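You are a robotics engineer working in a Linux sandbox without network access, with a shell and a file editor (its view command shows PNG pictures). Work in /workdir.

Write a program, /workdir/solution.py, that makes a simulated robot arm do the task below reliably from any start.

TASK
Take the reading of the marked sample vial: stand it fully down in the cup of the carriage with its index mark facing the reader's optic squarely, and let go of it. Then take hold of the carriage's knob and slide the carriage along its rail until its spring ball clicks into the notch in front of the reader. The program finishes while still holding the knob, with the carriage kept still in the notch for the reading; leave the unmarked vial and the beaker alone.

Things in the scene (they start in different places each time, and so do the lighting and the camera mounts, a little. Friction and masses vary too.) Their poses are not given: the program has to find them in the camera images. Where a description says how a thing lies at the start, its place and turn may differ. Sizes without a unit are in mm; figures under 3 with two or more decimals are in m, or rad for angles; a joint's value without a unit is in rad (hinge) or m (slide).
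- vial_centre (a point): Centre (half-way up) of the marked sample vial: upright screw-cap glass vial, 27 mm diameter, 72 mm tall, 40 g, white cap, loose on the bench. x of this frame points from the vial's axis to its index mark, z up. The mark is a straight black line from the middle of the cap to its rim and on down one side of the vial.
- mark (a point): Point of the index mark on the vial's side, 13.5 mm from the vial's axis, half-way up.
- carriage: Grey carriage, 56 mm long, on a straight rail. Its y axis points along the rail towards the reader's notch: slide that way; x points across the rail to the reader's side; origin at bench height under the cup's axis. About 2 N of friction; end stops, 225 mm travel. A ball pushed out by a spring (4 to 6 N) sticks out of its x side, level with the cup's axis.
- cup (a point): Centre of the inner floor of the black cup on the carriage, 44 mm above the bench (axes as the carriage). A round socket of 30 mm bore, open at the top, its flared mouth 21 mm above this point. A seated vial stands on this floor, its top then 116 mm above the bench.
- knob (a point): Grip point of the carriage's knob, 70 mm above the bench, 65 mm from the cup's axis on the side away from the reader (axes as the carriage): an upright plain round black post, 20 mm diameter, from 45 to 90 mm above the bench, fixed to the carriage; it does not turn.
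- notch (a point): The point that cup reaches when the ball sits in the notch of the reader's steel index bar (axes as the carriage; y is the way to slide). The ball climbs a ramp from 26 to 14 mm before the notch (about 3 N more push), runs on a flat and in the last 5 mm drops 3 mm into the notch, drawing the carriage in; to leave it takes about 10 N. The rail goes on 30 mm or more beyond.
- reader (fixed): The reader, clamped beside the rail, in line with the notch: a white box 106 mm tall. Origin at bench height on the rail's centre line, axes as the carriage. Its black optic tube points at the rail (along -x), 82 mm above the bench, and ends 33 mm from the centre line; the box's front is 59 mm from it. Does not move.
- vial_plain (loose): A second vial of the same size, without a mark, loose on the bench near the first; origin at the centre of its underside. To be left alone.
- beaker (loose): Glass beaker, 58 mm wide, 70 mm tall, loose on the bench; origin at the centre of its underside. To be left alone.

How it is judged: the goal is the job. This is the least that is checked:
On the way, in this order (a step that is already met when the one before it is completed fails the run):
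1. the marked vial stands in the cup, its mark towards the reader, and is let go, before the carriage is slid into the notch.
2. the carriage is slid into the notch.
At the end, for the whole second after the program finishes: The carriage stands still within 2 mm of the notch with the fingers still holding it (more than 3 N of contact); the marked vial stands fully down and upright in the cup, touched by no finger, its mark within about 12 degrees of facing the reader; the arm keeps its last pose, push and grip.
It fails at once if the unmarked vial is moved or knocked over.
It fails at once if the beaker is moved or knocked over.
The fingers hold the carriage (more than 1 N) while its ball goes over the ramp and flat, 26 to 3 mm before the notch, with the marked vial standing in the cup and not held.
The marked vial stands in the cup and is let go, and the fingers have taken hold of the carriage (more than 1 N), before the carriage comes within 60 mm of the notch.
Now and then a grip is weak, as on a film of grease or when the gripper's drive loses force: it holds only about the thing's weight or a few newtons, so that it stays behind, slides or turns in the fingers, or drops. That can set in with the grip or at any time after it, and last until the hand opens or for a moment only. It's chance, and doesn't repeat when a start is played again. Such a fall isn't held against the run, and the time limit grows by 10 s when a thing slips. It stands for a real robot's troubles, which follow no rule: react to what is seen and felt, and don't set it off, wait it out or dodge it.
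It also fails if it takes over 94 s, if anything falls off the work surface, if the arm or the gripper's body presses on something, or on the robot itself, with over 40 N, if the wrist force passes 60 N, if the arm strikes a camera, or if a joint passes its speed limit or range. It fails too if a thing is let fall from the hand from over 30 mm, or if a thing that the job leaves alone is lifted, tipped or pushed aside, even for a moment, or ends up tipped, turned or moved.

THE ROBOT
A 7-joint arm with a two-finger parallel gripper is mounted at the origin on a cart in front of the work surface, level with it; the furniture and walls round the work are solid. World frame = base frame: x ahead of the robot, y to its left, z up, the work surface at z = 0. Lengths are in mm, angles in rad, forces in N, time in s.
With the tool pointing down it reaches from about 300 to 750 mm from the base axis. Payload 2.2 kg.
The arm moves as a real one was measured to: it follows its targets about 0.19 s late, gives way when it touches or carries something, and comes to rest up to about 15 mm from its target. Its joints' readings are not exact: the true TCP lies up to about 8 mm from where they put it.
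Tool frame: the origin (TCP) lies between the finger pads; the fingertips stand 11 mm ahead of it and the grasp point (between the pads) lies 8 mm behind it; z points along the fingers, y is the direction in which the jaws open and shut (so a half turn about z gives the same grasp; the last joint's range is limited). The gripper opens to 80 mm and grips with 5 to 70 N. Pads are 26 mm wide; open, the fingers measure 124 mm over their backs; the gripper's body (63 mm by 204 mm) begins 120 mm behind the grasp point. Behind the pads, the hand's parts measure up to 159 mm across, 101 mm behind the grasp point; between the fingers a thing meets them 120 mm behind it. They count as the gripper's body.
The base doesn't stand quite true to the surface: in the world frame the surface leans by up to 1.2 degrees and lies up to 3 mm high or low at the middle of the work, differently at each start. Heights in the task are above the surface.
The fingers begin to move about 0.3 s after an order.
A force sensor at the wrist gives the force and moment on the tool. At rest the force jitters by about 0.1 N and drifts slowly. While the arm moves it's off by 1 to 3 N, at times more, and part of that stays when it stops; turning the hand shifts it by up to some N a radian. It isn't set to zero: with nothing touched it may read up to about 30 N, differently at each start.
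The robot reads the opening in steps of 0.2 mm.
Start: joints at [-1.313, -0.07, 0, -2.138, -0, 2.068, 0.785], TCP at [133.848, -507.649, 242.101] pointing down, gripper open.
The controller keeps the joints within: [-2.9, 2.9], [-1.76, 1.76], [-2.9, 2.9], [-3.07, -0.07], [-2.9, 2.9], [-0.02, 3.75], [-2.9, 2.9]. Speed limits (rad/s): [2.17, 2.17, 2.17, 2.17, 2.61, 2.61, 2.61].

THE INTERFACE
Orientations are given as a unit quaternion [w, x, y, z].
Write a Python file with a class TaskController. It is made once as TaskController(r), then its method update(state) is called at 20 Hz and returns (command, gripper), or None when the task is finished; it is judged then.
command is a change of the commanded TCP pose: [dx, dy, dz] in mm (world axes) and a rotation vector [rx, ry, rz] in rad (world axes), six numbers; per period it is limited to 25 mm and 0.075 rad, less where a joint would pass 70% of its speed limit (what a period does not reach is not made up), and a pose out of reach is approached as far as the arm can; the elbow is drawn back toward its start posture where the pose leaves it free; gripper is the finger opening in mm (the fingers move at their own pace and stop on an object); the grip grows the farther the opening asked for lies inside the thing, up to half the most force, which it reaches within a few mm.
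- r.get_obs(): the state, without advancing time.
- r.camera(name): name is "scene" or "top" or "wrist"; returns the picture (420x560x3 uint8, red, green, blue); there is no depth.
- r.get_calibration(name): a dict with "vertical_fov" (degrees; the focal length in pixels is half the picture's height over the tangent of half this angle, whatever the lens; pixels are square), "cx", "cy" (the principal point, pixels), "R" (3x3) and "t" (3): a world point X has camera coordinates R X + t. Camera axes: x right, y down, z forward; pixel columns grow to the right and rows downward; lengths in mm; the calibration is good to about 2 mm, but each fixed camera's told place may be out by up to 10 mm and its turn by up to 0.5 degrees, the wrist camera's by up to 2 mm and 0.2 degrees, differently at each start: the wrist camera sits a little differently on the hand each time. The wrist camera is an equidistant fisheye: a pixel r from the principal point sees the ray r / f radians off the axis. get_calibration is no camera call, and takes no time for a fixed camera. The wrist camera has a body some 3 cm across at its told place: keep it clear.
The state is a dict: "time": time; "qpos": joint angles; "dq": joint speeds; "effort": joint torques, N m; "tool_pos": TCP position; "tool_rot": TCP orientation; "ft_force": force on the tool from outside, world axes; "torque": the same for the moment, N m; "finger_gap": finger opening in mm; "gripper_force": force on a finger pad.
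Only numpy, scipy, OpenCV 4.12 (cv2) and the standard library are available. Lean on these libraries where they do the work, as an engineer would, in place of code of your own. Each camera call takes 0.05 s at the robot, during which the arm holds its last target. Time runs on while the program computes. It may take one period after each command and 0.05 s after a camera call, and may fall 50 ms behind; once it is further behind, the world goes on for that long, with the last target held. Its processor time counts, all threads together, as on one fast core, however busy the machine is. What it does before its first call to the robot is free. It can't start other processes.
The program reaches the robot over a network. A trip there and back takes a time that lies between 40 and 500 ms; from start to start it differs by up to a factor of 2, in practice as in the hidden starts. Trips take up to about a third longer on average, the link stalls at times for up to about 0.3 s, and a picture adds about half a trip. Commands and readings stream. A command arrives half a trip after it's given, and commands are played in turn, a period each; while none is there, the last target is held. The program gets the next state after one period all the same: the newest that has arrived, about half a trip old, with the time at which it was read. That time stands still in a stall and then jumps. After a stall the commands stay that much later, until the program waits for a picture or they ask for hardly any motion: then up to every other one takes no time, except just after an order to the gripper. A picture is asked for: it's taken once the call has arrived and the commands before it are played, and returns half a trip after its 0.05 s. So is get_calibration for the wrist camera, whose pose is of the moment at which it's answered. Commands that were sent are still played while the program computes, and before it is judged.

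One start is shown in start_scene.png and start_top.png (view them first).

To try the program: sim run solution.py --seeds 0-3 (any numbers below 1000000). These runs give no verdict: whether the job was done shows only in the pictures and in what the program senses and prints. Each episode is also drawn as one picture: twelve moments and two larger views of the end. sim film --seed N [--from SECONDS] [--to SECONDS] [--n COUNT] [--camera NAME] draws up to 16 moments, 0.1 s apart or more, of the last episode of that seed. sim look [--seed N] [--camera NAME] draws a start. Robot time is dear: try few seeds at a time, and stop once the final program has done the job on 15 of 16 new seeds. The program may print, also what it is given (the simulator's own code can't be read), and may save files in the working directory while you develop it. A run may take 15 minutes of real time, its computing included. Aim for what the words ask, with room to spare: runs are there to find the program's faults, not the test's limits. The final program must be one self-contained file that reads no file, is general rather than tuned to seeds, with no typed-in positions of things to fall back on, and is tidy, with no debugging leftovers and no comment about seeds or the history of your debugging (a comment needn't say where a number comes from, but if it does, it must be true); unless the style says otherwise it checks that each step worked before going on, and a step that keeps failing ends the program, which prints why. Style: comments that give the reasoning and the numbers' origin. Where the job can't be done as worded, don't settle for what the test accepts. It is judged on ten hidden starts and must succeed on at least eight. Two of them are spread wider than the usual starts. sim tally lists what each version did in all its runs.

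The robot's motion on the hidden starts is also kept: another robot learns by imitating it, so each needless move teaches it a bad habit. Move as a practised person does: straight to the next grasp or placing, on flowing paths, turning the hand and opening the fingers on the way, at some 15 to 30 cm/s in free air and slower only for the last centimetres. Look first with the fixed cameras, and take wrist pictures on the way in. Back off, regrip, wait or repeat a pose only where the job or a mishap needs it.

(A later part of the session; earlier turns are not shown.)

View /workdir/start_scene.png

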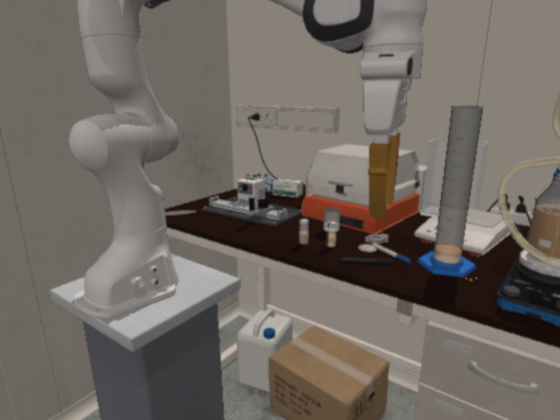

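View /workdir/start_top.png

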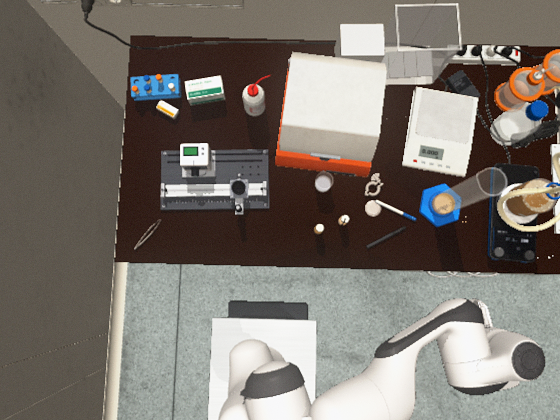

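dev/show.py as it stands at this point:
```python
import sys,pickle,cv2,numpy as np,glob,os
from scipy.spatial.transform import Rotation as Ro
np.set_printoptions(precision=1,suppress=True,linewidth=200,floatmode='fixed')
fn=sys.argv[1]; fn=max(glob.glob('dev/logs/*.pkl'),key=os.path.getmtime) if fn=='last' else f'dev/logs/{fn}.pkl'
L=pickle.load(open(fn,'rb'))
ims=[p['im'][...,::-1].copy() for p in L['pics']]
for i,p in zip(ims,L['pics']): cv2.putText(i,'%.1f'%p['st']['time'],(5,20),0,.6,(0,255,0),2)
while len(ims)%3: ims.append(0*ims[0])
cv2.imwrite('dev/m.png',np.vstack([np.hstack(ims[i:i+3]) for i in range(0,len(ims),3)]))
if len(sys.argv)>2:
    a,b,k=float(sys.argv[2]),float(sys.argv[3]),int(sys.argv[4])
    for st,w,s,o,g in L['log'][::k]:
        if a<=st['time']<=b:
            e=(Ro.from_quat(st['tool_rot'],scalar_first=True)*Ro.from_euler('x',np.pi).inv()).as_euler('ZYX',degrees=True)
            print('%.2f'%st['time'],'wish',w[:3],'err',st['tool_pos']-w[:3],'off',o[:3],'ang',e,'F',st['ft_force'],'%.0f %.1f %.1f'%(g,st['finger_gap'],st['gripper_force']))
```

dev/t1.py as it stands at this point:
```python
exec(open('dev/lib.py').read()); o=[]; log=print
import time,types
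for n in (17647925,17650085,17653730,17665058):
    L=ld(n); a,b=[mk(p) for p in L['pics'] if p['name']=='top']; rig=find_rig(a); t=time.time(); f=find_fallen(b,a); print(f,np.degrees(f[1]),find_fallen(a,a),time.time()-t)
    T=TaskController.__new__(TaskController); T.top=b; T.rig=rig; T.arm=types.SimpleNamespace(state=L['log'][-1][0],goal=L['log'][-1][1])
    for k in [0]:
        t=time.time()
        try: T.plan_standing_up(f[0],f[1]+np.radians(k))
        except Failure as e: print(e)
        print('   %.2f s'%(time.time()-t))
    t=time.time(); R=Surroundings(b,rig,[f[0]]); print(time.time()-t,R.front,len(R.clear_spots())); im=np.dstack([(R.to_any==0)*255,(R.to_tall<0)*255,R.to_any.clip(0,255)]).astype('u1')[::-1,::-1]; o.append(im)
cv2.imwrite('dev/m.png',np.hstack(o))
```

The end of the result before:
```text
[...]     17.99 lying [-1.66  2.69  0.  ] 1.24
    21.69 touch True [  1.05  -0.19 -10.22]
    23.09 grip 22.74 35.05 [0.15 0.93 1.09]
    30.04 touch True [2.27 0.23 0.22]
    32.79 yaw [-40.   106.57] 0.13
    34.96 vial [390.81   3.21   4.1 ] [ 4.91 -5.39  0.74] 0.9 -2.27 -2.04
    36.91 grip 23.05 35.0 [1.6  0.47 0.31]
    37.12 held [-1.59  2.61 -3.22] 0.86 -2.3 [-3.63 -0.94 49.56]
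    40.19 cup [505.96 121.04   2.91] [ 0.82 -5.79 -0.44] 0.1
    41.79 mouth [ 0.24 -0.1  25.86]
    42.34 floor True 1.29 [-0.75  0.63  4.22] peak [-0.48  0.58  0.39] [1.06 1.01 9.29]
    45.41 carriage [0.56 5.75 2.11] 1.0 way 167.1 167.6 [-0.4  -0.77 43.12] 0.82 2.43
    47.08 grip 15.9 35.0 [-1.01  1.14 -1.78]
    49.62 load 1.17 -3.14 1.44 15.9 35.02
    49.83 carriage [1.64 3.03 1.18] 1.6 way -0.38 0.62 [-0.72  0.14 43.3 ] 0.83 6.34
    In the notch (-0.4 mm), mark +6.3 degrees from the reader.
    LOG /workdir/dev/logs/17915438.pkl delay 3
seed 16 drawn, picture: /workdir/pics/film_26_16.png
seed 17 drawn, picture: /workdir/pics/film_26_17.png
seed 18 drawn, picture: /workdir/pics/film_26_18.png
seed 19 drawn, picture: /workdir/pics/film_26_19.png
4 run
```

```bash
cd /workdir; sim film --seed 18 --from 18 --to 38 --n 16 --camera scene; python3 dev/show.py 17901696 21.5 27 2 | cut -c1-160; python3 dev/show.py 17915925 27 33 4 | cut -c1-160
```

View /workdir/pics/film_26_16.png

```text
picture: /workdir/pics/part_0_18.png
21.56 wish [ 396.9 -164.4  174.5] err [-2.3  2.5 -9.3] off [ 0.3 -6.2 20.0] ang [69.8 51.1  1.4] F [5.5 1.7 2.6] 10 24.2 35.0
21.66 wish [ 396.9 -164.4  167.9] err [-0.9  2.4 -3.2] off [ 0.4 -6.7 20.0] ang [70.1 52.3  1.2] F [6.1 2.5 4.1] 10 24.2 35.0
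21.76 wish [ 396.9 -164.4  158.7] err [1.0 1.6 6.1] off [-0.0 -6.9 20.0] ang [70.1 52.7  0.8] F [6.5 1.4 4.2] 10 24.2 35.0
21.86 wish [ 396.9 -164.4  149.0] err [ 1.6  0.3 15.8] off [-0.4 -6.8 20.0] ang [69.9 52.8  0.6] F [5.7 2.1 4.8] 10 24.2 35.0
21.96 wish [ 396.9 -164.4  139.3] err [ 1.5 -1.0 23.5] off [-0.7 -6.5 20.0] ang [69.7 53.0  0.5] F [5.8 0.9 5.2] 10 24.2 35.0
22.06 wish [ 396.9 -164.4  129.7] err [ 1.7 -1.7 27.3] off [-0.9 -6.1 20.0] ang [69.6 53.0  0.3] F [5.3 1.0 4.3] 10 24.2 35.0
22.16 wish [ 396.9 -164.4  120.0] err [ 1.2 -1.9 28.1] off [-1.1 -5.7 20.0] ang [69.6 53.0  0.3] F [6.4 1.5 5.3] 10 24.2 35.0
22.26 wish [ 396.9 -164.4  110.3] err [ 0.5 -1.8 27.6] off [-1.1 -5.4 20.0] ang [69.6 53.0  0.4] F [6.2 1.7 5.2] 10 24.2 35.0
22.36 wish [ 396.9 -164.4  100.7] err [-0.1 -1.5 26.9] off [-1.0 -5.2 20.0] ang [69.7 53.1  0.5] F [5.4 1.9 4.7] 10 24.2 35.0
22.46 wish [ 396.9 -164.4   91.0] err [-0.6 -1.1 26.4] off [-0.9 -5.1 20.0] ang [69.7 53.1  0.5] F [4.3 0.5 4.7] 10 24.2 35.0
22.56 wish [ 396.9 -164.4   81.3] err [-1.2 -0.6 26.2] off [-0.6 -5.0 20.0] ang [69.7 53.1  0.6] F [5.5 0.9 3.7] 10 24.2 35.0
22.66 wish [ 396.9 -164.4   72.1] err [-1.9 -0.3 25.7] off [-0.3 -5.0 20.0] ang [69.8 53.1  0.6] F [5.1 1.7 3.6] 10 24.2 35.0
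22.76 wish [ 396.9 -164.4   65.5] err [-2.3  0.1 22.9] off [ 0.2 -5.1 20.0] ang [69.8 53.1  0.7] F [5.9 1.5 4.3] 10 24.2 35.0
22.86 wish [ 396.9 -164.4   62.4] err [-1.4  0.3 17.0] off [ 0.4 -5.2 20.0] ang [69.7 53.1  0.6] F [7.5 1.1 3.8] 10 24.2 35.0
22.96 wish [ 396.9 -164.4   62.0] err [-0.3  0.4  8.5] off [ 0.3 -5.2 20.0] ang [69.7 53.0  0.6] F [5.9 1.6 4.8] 10 24.2 35.0
23.06 wish [ 396.9 -164.4   62.0] err [0.3 0.3 0.5] off [ 0.2 -5.3 20.0] ang [69.7 53.1  0.7] F [6.2 1.0 3.8] 10 24.2 35.0
23.16 wish [ 396.9 -164.4   62.0] err [ 0.4  0.0 -5.4] off [ 0.1 -5.3 20.0] ang [69.7 53.1  0.7] F [6.1 1.5 4.1] 10 24.2 35.0
23.26 wish [ 396.9 -164.4   61.6] err [ 1.3 -1.0 -5.2] off [-0.2 -5.0 20.0] ang [69.6 53.4  0.5] F [6.3 1.1 4.7] 10 24.2 35.0
23.36 wish [ 396.9 -164.4   60.0] err [ 2.0 -1.0 -3.6] off [-0.6 -4.8 20.0] ang [69.5 53.4  0.3] F [6.3 1.1 4.6] 10 24.2 35.0
23.46 wish [ 396.9 -164.4   58.0] err [ 2.6 -1.2 -1.6] off [-1.1 -4.6 20.0] ang [69.5 53.4  0.2] F [6.5 1.3 4.7] 10 24.2 35.0
23.56 wish [ 396.9 -164.4   56.0] err [ 2.8 -1.4  0.4] off [-1.6 -4.3 20.0] ang [69.5 53.4  0.1] F [6.2 1.1 5.3] 10 24.2 35.0
23.66 wish [ 396.9 -164.4   54.0] err [ 2.8 -1.5  2.3] off [-2.1 -4.1 20.0] ang [69.5 53.5  0.1] F [6.6 1.4 6.7] 10 24.2 35.0
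23.76 wish [ 396.9 -164.4   52.0] err [ 2.8 -1.4  4.2] off [-2.5 -3.8 20.0] ang [69.5 53.7 -0.0] F [6.0 1.9 7.9] 10 24.2 35.0
23.86 wish [ 396.9 -164.4   51.0] err [ 2.8 -1.2  5.1] off [-2.9 -3.7 20.0] ang [69.4 53.8 -0.1] F [6.5 2.1 8.7] 10 24.2 35.0
23.96 wish [ 396.9 -164.4   51.6] err [ 2.7 -1.1  4.5] off [-3.4 -3.5 20.0] ang [69.4 53.9 -0.2] F [6.8 2.2 9.8] 10 24.2 35.0
24.06 wish [ 396.9 -164.4   53.1] err [ 2.7 -1.0  2.9] off [-3.8 -3.4 20.0] ang [69.3 54.1 -0.4] F [ 6.8  2.3 10.4] 10 24.2 35.0
24.16 wish [ 396.9 -164.4   55.0] err [ 2.6 -0.9  1.0] off [-4.2 -3.2 20.0] ang [69.3 54.1 -0.5] F [ 6.9  1.9 10.0] 10 24.2 35.0
24.26 wish [ 396.9 -164.4   56.5] err [ 2.0 -1.2 -0.5] off [-4.5 -3.0 20.0] ang [69.3 54.2 -0.5] F [7.0 1.8 8.6] 10 24.2 35.0
24.36 wish [ 396.9 -164.4   57.1] err [ 1.0 -1.7 -1.1] off [-4.6 -2.7 20.0] ang [69.4 54.4 -0.4] F [6.9 1.6 8.6] 10 24.2 35.0
24.46 wish [ 396.9 -164.4   57.1] err [ 0.3 -2.0 -1.1] off [-4.6 -2.3 20.0] ang [69.5 54.5 -0.3] F [6.4 1.5 6.8] 52 24.2 35.0
24.56 wish [ 396.9 -164.4   57.1] err [-0.3 -2.2 -1.0] off [-4.4 -1.9 20.0] ang [69.5 54.6 -0.2] F [6.3 1.5 5.8] 52 24.2 35.0
24.66 wish [ 396.9 -164.4   57.1] err [-0.8 -2.3 -1.0] off [-4.2 -1.6 20.0] ang [69.6 54.6 -0.2] F [6.2 1.3 5.5] 52 24.2 35.0
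24.76 wish [ 396.9 -164.4   57.1] err [-1.1 -2.3 -1.0] off [-4.0 -1.2 20.0] ang [69.7 54.7 -0.2] F [6.1 1.4 4.3] 52 24.2 35.0
24.86 wish [ 396.9 -164.4   57.1] err [-1.0 -2.2 -0.8] off [-3.8 -0.8 20.0] ang [69.7 54.8 -0.2] F [6.1 1.2 4.5] 52 24.3 26.2
24.96 wish [ 396.9 -164.4   57.1] err [-0.8 -2.1 -0.6] off [-3.7 -0.5 20.0] ang [69.7 54.8 -0.2] F [5.9 1.3 4.5] 52 31.2 0.0
25.06 wish [ 396.9 -164.4   57.1] err [-0.6 -2.0 -0.3] off [-3.7 -0.2 20.0] ang [69.7 54.9 -0.3] F [6.1 1.4 4.5] 52 40.7 0.0
25.16 wish [ 396.9 -164.4   57.6] err [-0.4 -1.9 -0.5] off [-3.6  0.1 20.0] ang [69.8 54.9 -0.3] F [5.9 1.4 4.7] 52 49.6 0.0
25.26 wish [ 397.1 -163.9   60.6] err [-0.3 -2.3 -3.3] off [-3.7  0.4 20.0] ang [69.8 55.0 -0.4] F [5.8 1.3 4.8] 52 51.7 0.0
25.36 wish [ 397.5 -162.8   67.9] err [ -0.5  -3.3 -10.3] off [-3.7  0.6 19.9] ang [69.8 55.0 -0.5] F [5.8 1.3 4.6] 52 52.0 0.0
25.46 wish [ 398.1 -161.1   79.5] err [ -0.9  -4.9 -21.6] off [-3.8  0.8 19.9] ang [69.8 55.1 -0.5] F [5.7 1.1 4.7] 52 52.0 0.0
25.56 wish [ 398.9 -158.9   93.7] err [ -1.2  -6.8 -35.3] off [-3.8  0.9 19.9] ang [69.8 55.1 -0.6] F [5.9 0.8 3.8] 52 52.0 0.0
25.66 wish [ 399.7 -156.7  108.3] err [ -0.3  -8.2 -47.6] off [-4.1  1.0 19.9] ang [69.8 55.0 -0.9] F [5.5 0.9 4.1] 52 52.0 0.0
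25.76 wish [ 400.4 -154.5  123.0] err [  1.3  -9.1 -56.0] off [-4.6  1.1 20.0] ang [69.8 54.7 -1.2] F [6.3 1.5 4.8] 52 52.0 0.0
25.86 wish [ 401.2 -152.4  137.2] err [  2.1  -9.7 -58.5] off [-5.2  1.2 20.0] ang [69.8 54.6 -1.4] F [6.5 1.6 3.8] 52 52.0 0.0
25.96 wish [ 401.8 -150.7  148.7] err [  3.0  -9.5 -55.0] off [-5.9  1.3 20.0] ang [69.6 54.6 -1.6] F [5.6 2.0 4.1] 52 52.0 0.0
26.06 wish [ 402.2 -149.6  156.1] err [  3.7  -8.5 -46.1] off [-6.7  1.5 20.0] ang [69.5 54.6 -1.7] F [5.7 0.8 4.7] 52 52.0 0.0
26.16 wish [ 402.4 -149.1  159.1] err [  4.0  -6.9 -33.5] off [-7.5  1.7 20.0] ang [69.4 54.5 -1.9] F [6.5 2.1 5.2] 52 52.0 0.0
26.26 wish [ 402.4 -149.0  159.6] err [  3.9  -5.0 -20.4] off [-8.3  2.0 20.0] ang [69.3 54.5 -1.9] F [ 6.5 -0.0  4.6] 52 52.0 0.0
26.36 wish [ 402.4 -149.1  159.5] err [  3.5  -3.3 -10.4] off [-8.8  2.4 20.0] ang [69.3 54.4 -2.0] F [6.9 1.6 4.4] 52 52.0 0.0
26.46 wish [ 402.3 -149.4  158.6] err [ 2.9 -1.9 -3.9] off [-9.2  2.7 20.0] ang [69.3 54.3 -2.0] F [6.1 1.7 5.1] 52 52.0 0.0
26.56 wish [ 402.0 -150.2  156.7] err [ 2.1 -0.6 -0.2] off [-9.4  2.9 20.0] ang [69.2 54.3 -2.0] F [6.2 1.7 4.7] 52 52.0 0.0
26.66 wish [ 401.6 -151.4  153.5] err [1.2 1.2 2.4] off [-9.3  2.9 20.0] ang [69.2 54.2 -1.9] F [6.1 1.6 4.2] 52 52.0 0.0
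26.76 wish [ 401.0 -152.9  149.7] err [-0.1  4.6  5.0] off [-9.0  2.8 20.0] ang [68.8 53.7 -1.7] F [6.3 1.7 4.6] 52 52.0 0.0
26.86 wish [ 400.5 -154.4  145.7] err [-1.1  9.1  6.1] off [-8.5  2.4 20.0] ang [67.4 52.0 -1.6] F [5.9 2.5 4.5] 52 52.0 0.0
26.96 wish [ 399.9 -156.0  141.8] err [-1.3 12.0  6.3] off [-8.0  1.9 20.0] ang [64.7 48.7 -1.5] F [5.4 2.5 4.1] 52 52.0 0.0
27.02 wish [384.3 -74.4 175.9] err [-25.2  -2.9  -2.5] off [-4.1  0.1 -4.8] ang [107.8 -11.6  -0.5] F [-2.9 -9.6  1.3] 10 22.9 35.0
27.23 wish [388.1 -72.7 175.9] err [-25.8  -1.5  -0.4] off [-3.4 -0.2 -4.4] ang [106.8 -26.0   0.4] F [ -2.1 -10.7  -0.9] 10 22.9 35.0
27.43 wish [388.5 -72.5 175.9] err [-17.9  -1.4   5.3] off [-0.9 -0.4 -5.8] ang [106.3 -37.3   0.6] F [-2.0 -9.4  0.6] 10 22.9 35.0
27.62 wish [388.5 -72.5 169.6] err [-8.7 -4.2  4.1] off [ 2.3  1.0 -5.8] ang [106.7 -42.2   1.1] F [-1.2 -9.0 -0.5] 10 22.9 35.0
27.82 wish [388.5 -72.5 151.8] err [-4.1 -4.1 12.1] off [ 3.5  2.5 -5.8] ang [106.9 -43.4   1.5] F [-1.3 -9.4 -0.4] 10 22.9 35.0
28.02 wish [388.5 -72.5 132.4] err [-2.0 -1.4 25.6] off [ 4.0  2.9 -5.8] ang [107.2 -44.0   1.3] F [-1.9 -9.1  0.2] 10 22.9 35.0
28.23 wish [388.5 -72.5 113.1] err [ 0.2 -0.6 30.1] off [ 3.8  3.1 -5.8] ang [107.3 -44.0   1.0] F [-2.6 -9.5  0.3] 10 22.9 35.0
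28.43 wish [388.5 -72.5  93.8] err [ 0.2  0.2 29.1] off [ 3.7  3.0 -5.8] ang [107.3 -44.0   1.1] F [-2.0 -9.3 -0.5] 10 22.9 35.0
28.62 wish [388.5 -72.5  74.5] err [-0.1  0.3 28.5] off [ 3.8  2.9 -5.8] ang [107.3 -44.1   1.2] F [-3.5 -8.1  0.9] 10 22.9 35.0
28.82 wish [388.5 -72.5  61.5] err [-0.3 -0.0 22.4] off [ 3.9  2.9 -5.8] ang [107.3 -44.1   1.2] F [-1.8 -8.6 -0.1] 10 22.9 35.0
29.02 wish [388.5 -72.5  59.9] err [-0.6 -0.1  5.3] off [ 4.0  2.9 -5.8] ang [107.3 -44.1   1.2] F [-2.3 -8.7 -1.2] 10 22.9 35.0
29.23 wish [388.5 -72.5  59.9] err [-1.1  0.7 -6.8] off [ 4.4  2.7 -5.8] ang [107.3 -44.2   1.3] F [-2.9 -9.9 -1.0] 10 22.9 35.0
29.43 wish [388.5 -72.5  56.9] err [ 0.4  2.1 -5.9] off [ 4.3  2.0 -5.8] ang [107.5 -44.5   0.7] F [-2.1 -9.1 -0.2] 10 22.9 35.0
29.62 wish [388.5 -72.5  52.9] err [ 3.1  2.6 -1.9] off [ 3.4  1.0 -5.8] ang [107.8 -44.7  -0.0] F [-2.6 -8.7 -0.2] 10 22.9 35.0
29.82 wish [388.5 -72.5  48.9] err [5.9 2.4 1.0] off [ 1.3  0.3 -5.8] ang [108.0 -44.7  -0.8] F [-2.8 -9.2 -0.2] 10 22.9 35.0
30.02 wish [388.5 -72.5  44.9] err [7.0 2.1 2.0] off [-1.0 -0.4 -5.8] ang [107.9 -44.8  -1.1] F [-1.5 -9.5 -0.4] 10 22.9 35.0
30.23 wish [388.5 -72.5  40.9] err [5.4 2.6 1.6] off [-2.9 -1.2 -5.8] ang [107.5 -45.0  -1.2] F [-2.1 -9.1  0.2] 10 22.9 35.0
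30.43 wish [388.5 -72.5  36.9] err [3.1 2.5 1.6] off [-3.8 -2.0 -5.8] ang [107.3 -45.0  -1.1] F [-2.6 -9.1 -0.2] 10 22.9 35.0
30.62 wish [388.5 -72.5  32.9] err [1.5 1.7 1.9] off [-4.2 -2.6 -5.8] ang [107.2 -45.0  -1.1] F [-2.8 -9.5 -0.4] 10 22.9 35.0
30.82 wish [388.5 -72.5  30.0] err [0.7 0.7 1.0] off [-4.4 -2.8 -5.8] ang [107.2 -45.0  -1.0] F [-2.7 -9.2  0.7] 10 22.9 35.0
31.02 wish [388.5 -72.5  29.9] err [ 0.1  0.3 -2.9] off [-4.4 -2.9 -5.8] ang [107.2 -45.0  -1.0] F [-2.5 -9.3 -0.3] 10 22.9 35.0
31.23 wish [388.5 -72.5  29.9] err [-0.3  0.3 -5.5] off [-4.3 -2.9 -5.8] ang [107.3 -45.0  -1.1] F [-2.2 -9.4  0.0] 10 22.9 35.0
31.43 wish [388.5 -72.5  29.9] err [-0.3  0.3 -5.6] off [-4.2 -3.0 -5.8] ang [107.7 -45.1  -1.4] F [-2.3 -9.4 -0.2] 10 22.9 35.0
31.62 wish [388.5 -72.5  29.3] err [-0.2  0.2 -4.5] off [-4.1 -3.1 -5.8] ang [108.0 -45.2  -1.6] F [-2.1 -9.4  0.3] 10 22.9 35.0
31.82 wish [388.5 -72.5  26.2] err [-0.2  0.1 -1.3] off [-4.0 -3.2 -5.8] ang [108.3 -45.2  -1.8] F [-2.6 -9.2 -0.0] 10 22.9 35.0
32.02 wish [388.5 -72.5  25.6] err [ 0.4 -0.5 -1.9] off [-4.2 -3.0 -5.8] ang [108.5 -45.1  -2.0] F [-2.4 -9.5  0.1] 52 22.9 35.0
32.23 wish [388.5 -72.5  25.6] err [ 0.2 -0.5 -4.6] off [-4.3 -2.8 -5.8] ang [108.6 -45.0  -2.1] F [-2.3 -9.2  0.3] 52 22.9 35.0
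32.42 wish [388.5 -72.5  25.6] err [ 0.3 -0.3 -5.3] off [-4.3 -2.7 -5.8] ang [108.7 -45.1  -2.2] F [-2.4 -8.9  0.1] 52 22.9 35.0
32.62 wish [388.5 -72.5  25.6] err [ 0.4 -0.2 -5.0] off [-4.5 -2.6 -5.8] ang [108.9 -45.1  -2.4] F [-2.5 -9.1  0.4] 52 37.8 0.0
32.83 wish [388.6 -72.9  28.9] err [ 0.4  0.3 -8.1] off [-4.6 -2.6 -3.5] ang [109.1 -45.2  -2.6] F [-2.3 -8.8  0.4] 52 51.5 0.0
```

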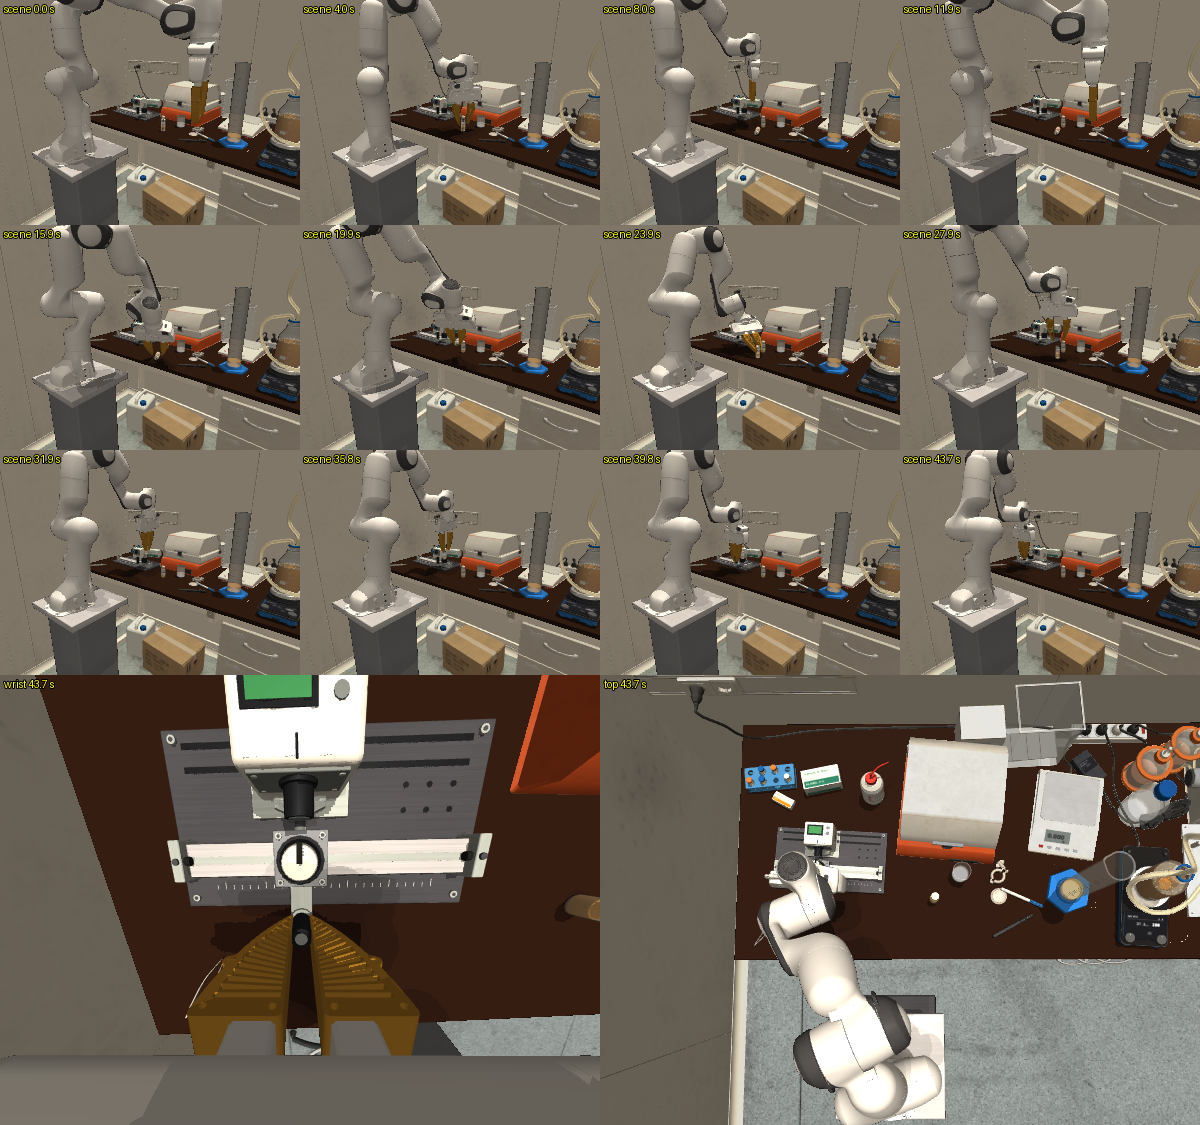

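```bash
cd /workdir; cat > dev/t1.py <<'E'
exec(open('dev/lib.py').read()); o=[]; log=print
L=ld(17901696)
for st,w,s,tr,g in L['log'][::3]:
    if 11<st['time']<21.6: print('%.1f'%st['time'],w,st['tool_pos']-w[:3],tr,st['qpos'],abs(st['dq']).max().round(2),st['ft_force'])
for n in (17901696,17905878,17915925,17915438):
    P=ld(n)['pics']; i=[k for k,p in enumerate(P) if p['name']=='top'][1]; o.append(P[i+1]['im'][...,::-1])
cv2.imwrite('dev/m.png',np.vstack([np.hstack(o[:2]),np.hstack(o[2:])]))
E
python3 dev/t1.py
```

View /workdir/dev/m.png

```text
11.3 [ 134.3  -507.2   241.64   -1.31   -0.  ] [-1.45 -0.46 -0.32] [1.97 0.64 0.05] [-0.96 -0.08 -0.34 -2.15 -0.06  2.08  0.82] 0.01 [ 5.68 -1.34  5.99]
11.4 [ 139.67 -498.98  238.38   -1.27   -0.02] [-6.99 -8.67  2.95] [2.19 0.6  0.15] [-0.96 -0.08 -0.34 -2.15 -0.06  2.08  0.82] 0.02 [ 5.56 -1.56  6.01]
11.6 [ 153.46 -477.89  230.01   -1.15   -0.06] [-19.94 -29.31  11.34] [2.23 0.6  0.17] [-0.97 -0.08 -0.33 -2.15 -0.06  2.08  0.82] 0.11 [ 5.8  -2.16  6.29]
11.7 [ 172.24 -449.18  218.62   -0.99   -0.11] [-34.09 -52.61  20.45] [2.24 0.61 0.16] [-0.98 -0.1  -0.31 -2.17 -0.06  2.09  0.8 ] 0.36 [ 5.23 -2.79  6.54]
11.9 [ 191.4  -419.87  207.     -0.83   -0.17] [-40.65 -66.04  25.97] [2.24 0.61 0.15] [-0.98 -0.15 -0.28 -2.26 -0.06  2.16  0.73] 0.71 [ 6.56 -2.68  7.45]
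12.0 [ 210.57 -390.56  195.37   -0.68   -0.22] [-43.23 -70.14  29.12] [2.25 0.62 0.13] [-0.98 -0.23 -0.24 -2.38 -0.06  2.24  0.65] 0.87 [ 5.71 -0.27  6.58]
12.2 [ 229.73 -361.26  183.75   -0.52   -0.28] [-44.88 -70.05  30.24] [2.25 0.63 0.1 ] [-0.96 -0.32 -0.22 -2.51 -0.05  2.33  0.54] 0.86 [ 5.09 -0.9   6.64]
12.3 [ 248.89 -331.95  172.12   -0.36   -0.33] [-45.5  -68.65  30.11] [2.26 0.63 0.07] [-0.91 -0.4  -0.22 -2.63 -0.04  2.42  0.42] 0.87 [ 5.96 -1.27  7.72]
12.5 [ 268.06 -302.64  160.5    -0.2    -0.39] [-45.85 -67.53  29.91] [2.27 0.63 0.04] [-0.86 -0.47 -0.23 -2.74 -0.    2.51  0.28] 0.96 [ 5.83 -1.87  6.46]
12.6 [ 287.22 -273.33  148.87   -0.04   -0.44] [-46.92 -67.45  29.81] [2.28 0.64 0.01] [-0.78 -0.52 -0.26 -2.83  0.04  2.58  0.13] 1.04 [ 5.6  -1.27  5.3 ]
12.8 [ 306.39 -244.03  137.25    0.12   -0.5 ] [-47.83 -67.73  29.88] [ 2.29  0.64 -0.01] [-0.69 -0.56 -0.33 -2.9   0.09  2.64 -0.03] 1.12 [ 8.68 -2.22  6.3 ]
12.9 [ 325.16 -215.31  125.86    0.28   -0.55] [-47.37 -67.05  29.94] [ 2.3   0.64 -0.04] [-0.56 -0.58 -0.41 -2.96  0.15  2.7  -0.2 ] 1.18 [6.29 2.49 5.5 ]
13.1 [ 338.95 -194.22  117.49    0.39   -0.59] [-41.03 -58.26  27.28] [ 2.31  0.64 -0.07] [-0.41 -0.59 -0.53 -2.99  0.22  2.74 -0.39] 1.24 [5.95 1.16 7.2 ]
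13.2 [ 344.33 -186.    114.23    0.44   -0.61] [-25.71 -36.02  21.04] [ 2.33  0.64 -0.15] [-0.24 -0.59 -0.67 -3.    0.29  2.77 -0.57] 1.22 [8.26 1.04 6.64]
13.4 [ 344.72 -185.41  114.      0.44   -0.61] [-10.02  -8.76  11.11] [ 2.32  0.59 -0.43] [-0.07 -0.59 -0.81 -3.    0.36  2.79 -0.73] 1.0 [6.39 2.44 7.62]
13.5 [ 344.72 -185.41  114.      0.44   -0.61] [-2.49  5.61  2.03] [ 2.24 -0.12 -0.59] [ 0.04 -0.57 -0.89 -2.99  0.4   2.8  -0.82] 0.43 [9.   1.65 6.37]
13.7 [ 344.83 -185.35  114.      0.44   -0.61] [-0.15  5.69 -0.91] [ 1.93 -1.45 -0.25] [ 0.07 -0.55 -0.92 -2.97  0.43  2.8  -0.86] 0.17 [8.38 1.98 7.73]
14.0 [ 351.85 -181.4   114.      0.44   -0.61] [-5.57 -5.88 -0.18] [ 1.54 -0.92 -0.25] [ 0.07 -0.53 -0.92 -2.95  0.45  2.79 -0.89] 0.03 [8.03 1.68 7.48]
14.2 [ 365.79 -173.57  114.      0.46   -0.61] [-19.42 -14.23  -0.28] [ 1.51 -0.75 -0.25] [ 0.07 -0.53 -0.92 -2.95  0.46  2.79 -0.89] 0.12 [7.99 1.41 7.7 ]
14.3 [ 378.75 -166.28  112.48    0.46   -0.61] [-29.45 -19.87   1.71] [ 1.52 -0.68 -0.25] [ 0.08 -0.52 -0.91 -2.95  0.49  2.79 -0.9 ] 0.26 [7.   1.2  7.23]
14.5 [ 382.17 -164.36  103.92    0.47   -0.61] [-22.1  -14.08  11.46] [ 1.54 -0.62 -0.25] [ 0.13 -0.5  -0.91 -2.93  0.54  2.79 -0.9 ] 0.41 [8.04 1.64 7.57]
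14.6 [ 382.17 -164.36   89.93    0.47   -0.61] [-7.89 -4.82 25.26] [ 1.57 -0.52 -0.25] [ 0.19 -0.48 -0.91 -2.91  0.59  2.81 -0.92] 0.5 [8.31 1.68 7.69]
14.8 [ 382.17 -164.36   75.5     0.47   -0.61] [ 0.58  1.15 33.28] [ 1.14 -1.06 -0.25] [ 0.28 -0.45 -0.95 -2.9   0.66  2.83 -0.97] 0.59 [9.05 2.1  7.79]
14.9 [ 382.17 -164.36   61.06    0.47   -0.61] [ 1.89  2.08 34.8 ] [ 0.33 -1.84 -0.25] [ 0.38 -0.42 -1.03 -2.88  0.74  2.86 -1.05] 0.77 [7.87 1.65 7.76]
15.1 [ 382.17 -164.36   47.07    0.47   -0.61] [ 1.04  1.23 33.79] [ 0.1  -2.11 -0.25] [ 0.5  -0.4  -1.15 -2.87  0.83  2.89 -1.14] 0.91 [7.83 1.9  8.5 ]
15.2 [ 382.17 -164.36   38.52    0.47   -0.61] [ 0.33 -0.45 27.64] [ 0.12 -1.92 -0.25] [ 0.65 -0.39 -1.28 -2.85  0.9   2.93 -1.23] 0.98 [7.65 1.19 7.99]
15.4 [ 382.17 -164.36   37.      0.47   -0.61] [-1.09 -3.83 14.67] [ 0.42 -0.85 -0.25] [ 0.79 -0.39 -1.42 -2.84  0.95  2.97 -1.29] 0.83 [7.75 1.75 7.9 ]
15.5 [ 382.17 -164.36   37.      0.47   -0.61] [-0.57 -4.18  6.39] [ 0.68  0.47 -0.25] [ 0.87 -0.42 -1.5  -2.83  0.97  3.   -1.33] 0.36 [8.17 1.4  7.96]
15.7 [ 382.17 -164.36   36.65    0.47   -0.61] [ 0.78 -2.32  4.04] [ 0.4   0.9  -0.25] [ 0.91 -0.45 -1.54 -2.83  0.97  3.03 -1.35] 0.22 [8.   1.88 8.37]
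15.8 [ 382.17 -164.36   34.      0.47   -0.61] [ 2.19 -1.05  6.13] [-0.24  1.03 -0.25] [ 0.91 -0.48 -1.56 -2.83  0.97  3.04 -1.35] 0.13 [8.04 1.81 7.74]
16.0 [ 382.17 -164.36   31.      0.47   -0.61] [2.47 0.59 8.49] [-0.92  0.8  -0.25] [ 0.92 -0.49 -1.57 -2.83  0.97  3.05 -1.36] 0.08 [8.29 1.34 7.65]
16.1 [ 382.17 -164.36   28.      0.47   -0.61] [2.58 1.3  9.96] [-1.54  0.38 -0.25] [ 0.93 -0.51 -1.58 -2.83  0.97  3.07 -1.36] 0.1 [8.61 1.7  7.79]
16.3 [ 382.17 -164.36   25.      0.47   -0.61] [ 2.14  1.49 10.47] [-2.07 -0.   -0.25] [ 0.95 -0.52 -1.6  -2.83  0.97  3.08 -1.36] 0.12 [7.92 1.31 7.81]
16.4 [ 382.17 -164.36   22.      0.47   -0.61] [ 1.35  1.54 10.62] [-2.35 -0.39 -0.25] [ 0.96 -0.53 -1.61 -2.83  0.97  3.09 -1.37] 0.13 [8.29 2.12 8.17]
16.6 [ 382.17 -164.36   19.      0.47   -0.61] [ 0.8   1.1  10.71] [-2.49 -0.65 -0.25] [ 0.97 -0.55 -1.63 -2.83  0.96  3.11 -1.37] 0.14 [8.02 1.51 7.82]
16.7 [ 382.17 -164.36   16.      0.47   -0.61] [ 0.47  0.58 10.86] [-2.58 -0.75 -0.25] [ 0.99 -0.56 -1.66 -2.83  0.94  3.12 -1.37] 0.14 [8.38 1.29 7.96]
16.9 [ 382.17 -164.36   13.      0.47   -0.61] [ 0.23  0.11 10.86] [-2.62 -0.74 -0.25] [ 1.   -0.58 -1.68 -2.83  0.93  3.13 -1.37] 0.14 [8.18 1.23 8.27]
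17.0 [ 382.17 -164.36   10.      0.47   -0.61] [ 0.09 -0.15 10.79] [-2.63 -0.68 -0.25] [ 1.01 -0.59 -1.7  -2.83  0.91  3.15 -1.37] 0.13 [7.73 1.9  8.37]
17.2 [ 382.17 -164.36    9.14    0.47   -0.61] [ 0.93 -0.24  9.6 ] [-2.86 -0.62 -0.25] [ 1.03 -0.61 -1.71 -2.83  0.9   3.16 -1.37] 0.1 [ 4.15  2.43 15.96]
17.3 [ 382.17 -164.36   10.93    0.47   -0.61] [ 1.79 -0.44  7.03] [-3.36 -0.5  -0.25] [ 1.03 -0.62 -1.72 -2.83  0.88  3.17 -1.37] 0.09 [-0.03  3.32 23.38]
17.5 [ 382.17 -164.36   14.64    0.47   -0.61] [ 1.94 -0.51  2.87] [-3.9  -0.36 -0.25] [ 1.03 -0.63 -1.73 -2.83  0.87  3.17 -1.37] 0.04 [-2.23  4.18 28.83]
17.6 [ 382.17 -164.36   18.34    0.47   -0.61] [ 1.81 -0.45 -0.82] [-4.33 -0.28 -0.25] [ 1.03 -0.63 -1.73 -2.83  0.87  3.17 -1.36] 0.11 [-0.7   3.27 28.36]
17.8 [ 382.17 -164.36   20.13    0.47   -0.61] [ 1.8  -0.31 -1.99] [-4.77 -0.21 -0.25] [ 1.03 -0.62 -1.72 -2.83  0.86  3.17 -1.34] 0.11 [ 2.66  2.62 21.26]
17.9 [ 382.17 -164.36   20.27    0.47   -0.61] [ 1.51 -0.19 -1.08] [-5.13 -0.17 -0.25] [ 1.02 -0.61 -1.71 -2.83  0.85  3.17 -1.32] 0.09 [ 6.67  1.89 13.21]
18.1 [ 382.17 -164.36   20.27    0.47   -0.61] [ 1.04 -0.13 -0.27] [-5.36 -0.14 -0.25] [ 1.02 -0.6  -1.71 -2.84  0.85  3.16 -1.31] 0.06 [8.09 1.75 9.85]
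18.2 [ 382.17 -164.36   20.27    0.47   -0.61] [ 0.54 -0.13 -0.14] [-5.46 -0.12 -0.25] [ 1.02 -0.6  -1.7  -2.84  0.84  3.16 -1.31] 0.05 [8.73 1.77 9.37]
18.4 [ 382.17 -164.36   20.27    0.47   -0.61] [ 0.16 -0.27 -0.14] [-5.47 -0.06 -0.25] [ 1.01 -0.6  -1.7  -2.84  0.83  3.16 -1.3 ] 0.05 [8.55 1.26 9.44]
18.5 [ 382.17 -164.36   20.27    0.47   -0.61] [-0.33 -0.96 -0.11] [-5.47 -0.06 -0.25] [ 1.01 -0.6  -1.7  -2.84  0.83  3.16 -1.3 ] 0.05 [8.08 1.28 9.11]
18.7 [ 382.17 -164.36   20.27    0.47   -0.61] [-0.72 -0.94 -0.17] [-5.47 -0.06 -0.25] [ 1.01 -0.6  -1.7  -2.84  0.82  3.16 -1.29] 0.04 [8.37 1.41 9.38]
18.8 [ 382.17 -164.36   20.27    0.47   -0.61] [-0.81 -0.7  -0.16] [-5.47 -0.06 -0.25] [ 1.01 -0.6  -1.7  -2.84  0.81  3.16 -1.29] 0.04 [8.19 1.2  8.94]
19.0 [ 382.17 -164.36   21.41    0.47   -0.61] [-0.89 -0.61 -1.26] [-5.47 -0.06 -0.25] [ 1.01 -0.6  -1.7  -2.84  0.81  3.16 -1.28] 0.04 [8.32 1.16 8.63]
19.1 [ 382.17 -164.36   36.24    0.47   -0.61] [ -0.94  -0.53 -16.03] [-5.47 -0.06 -0.25] [ 1.01 -0.6  -1.7  -2.85  0.8   3.16 -1.28] 0.04 [8.3  1.23 8.55]
19.3 [ 382.17 -164.36   68.8     0.47   -0.61] [ -1.14  -0.66 -48.12] [-5.47 -0.06 -0.25] [ 1.   -0.6  -1.7  -2.85  0.8   3.16 -1.27] 0.11 [8.35 1.09 7.13]
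19.4 [ 382.17 -164.36  105.2     0.47   -0.61] [ -0.64  -0.12 -74.13] [-5.47 -0.06 -0.25] [ 0.94 -0.57 -1.64 -2.86  0.8   3.12 -1.25] 0.91 [8.8  3.22 4.68]
19.6 [ 382.21 -164.36  141.48    0.47   -0.61] [  1.79  -4.62 -83.44] [-5.93  0.97 -0.25] [ 0.76 -0.51 -1.44 -2.87  0.78  3.04 -1.19] 1.5 [10.25  1.51  7.03]
19.7 [ 382.65 -164.36  169.28    0.49   -0.56] [ -2.23  -8.21 -88.8 ] [-5.64  3.49 -0.24] [ 0.53 -0.45 -1.21 -2.89  0.73  2.95 -1.1 ] 1.54 [8.58 0.51 7.42]
19.9 [ 383.78 -164.37  177.88    0.55   -0.44] [ -8.6   -6.49 -78.8 ] [-3.69  5.19 -0.21] [ 0.3  -0.44 -0.99 -2.9   0.63  2.86 -0.98] 1.49 [7.44 1.55 5.91]
20.0 [ 385.33 -164.38  178.      0.63   -0.27] [-12.92  -5.3  -59.24] [-1.65  6.27  0.07] [ 0.1  -0.45 -0.79 -2.89  0.51  2.76 -0.84] 1.23 [8.33 2.68 6.53]
20.2 [ 386.9  -164.38  178.      0.71   -0.11] [-10.28  -3.6  -40.32] [-0.53  7.18  2.28] [-0.02 -0.44 -0.63 -2.85  0.38  2.65 -0.7 ] 0.97 [7.17 1.62 6.72]
20.3 [ 388.48 -164.39  178.      0.79    0.06] [ -5.5    1.72 -29.  ] [-0.26  6.6   9.34] [-0.09 -0.41 -0.49 -2.78  0.24  2.55 -0.57] 0.92 [9.15 0.99 8.53]
20.5 [ 390.05 -164.4   178.      0.87    0.23] [ -1.68   8.47 -24.23] [-0.59  4.1  15.8 ] [-0.12 -0.35 -0.37 -2.69  0.1   2.44 -0.45] 0.95 [8.65 3.26 5.63]
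20.6 [ 391.63 -164.41  178.      0.95    0.4 ] [ -0.17  13.14 -19.55] [-1.15  0.42 20.  ] [-0.13 -0.3  -0.26 -2.61 -0.04  2.33 -0.34] 0.95 [8.02 2.32 6.47]
20.8 [ 393.2  -164.42  178.      1.04    0.57] [ -0.55  13.4  -13.35] [-1.64 -3.08 20.  ] [-0.14 -0.24 -0.17 -2.52 -0.18  2.22 -0.26] 0.93 [7.2  3.73 5.16]
20.9 [ 394.78 -164.42  178.      1.12    0.74] [-2.27  9.21 -8.34] [-1.85 -5.23 20.  ] [-0.14 -0.18 -0.09 -2.46 -0.32  2.12 -0.18] 0.93 [8.64 1.76 4.88]
21.1 [ 396.1  -164.43  178.      1.19    0.88] [-4.11  3.57 -6.95] [-1.72 -5.68 20.  ] [-0.13 -0.12 -0.02 -2.41 -0.46  2.03 -0.11] 0.92 [7.49 1.9  4.82]
21.2 [ 396.77 -164.43  178.      1.22    0.95] [-4.93  0.28 -7.88] [-1.24 -5.37 20.  ] [-0.1  -0.06  0.03 -2.38 -0.6   1.95 -0.03] 0.87 [6.12 3.19 4.43]
21.4 [ 396.88 -164.44  178.      1.23    0.96] [-4.36  0.32 -9.63] [-0.43 -5.29 20.  ] [-0.05  0.01  0.07 -2.36 -0.71  1.87  0.05] 0.66 [6.09 1.32 3.45]
21.5 [ 396.88 -164.44  176.47    1.23    0.96] [ -2.87   2.16 -10.56] [ 0.24 -5.93 20.  ] [-0.01  0.05  0.09 -2.36 -0.79  1.82  0.1 ] 0.34 [4.92 1.49 2.74]
```

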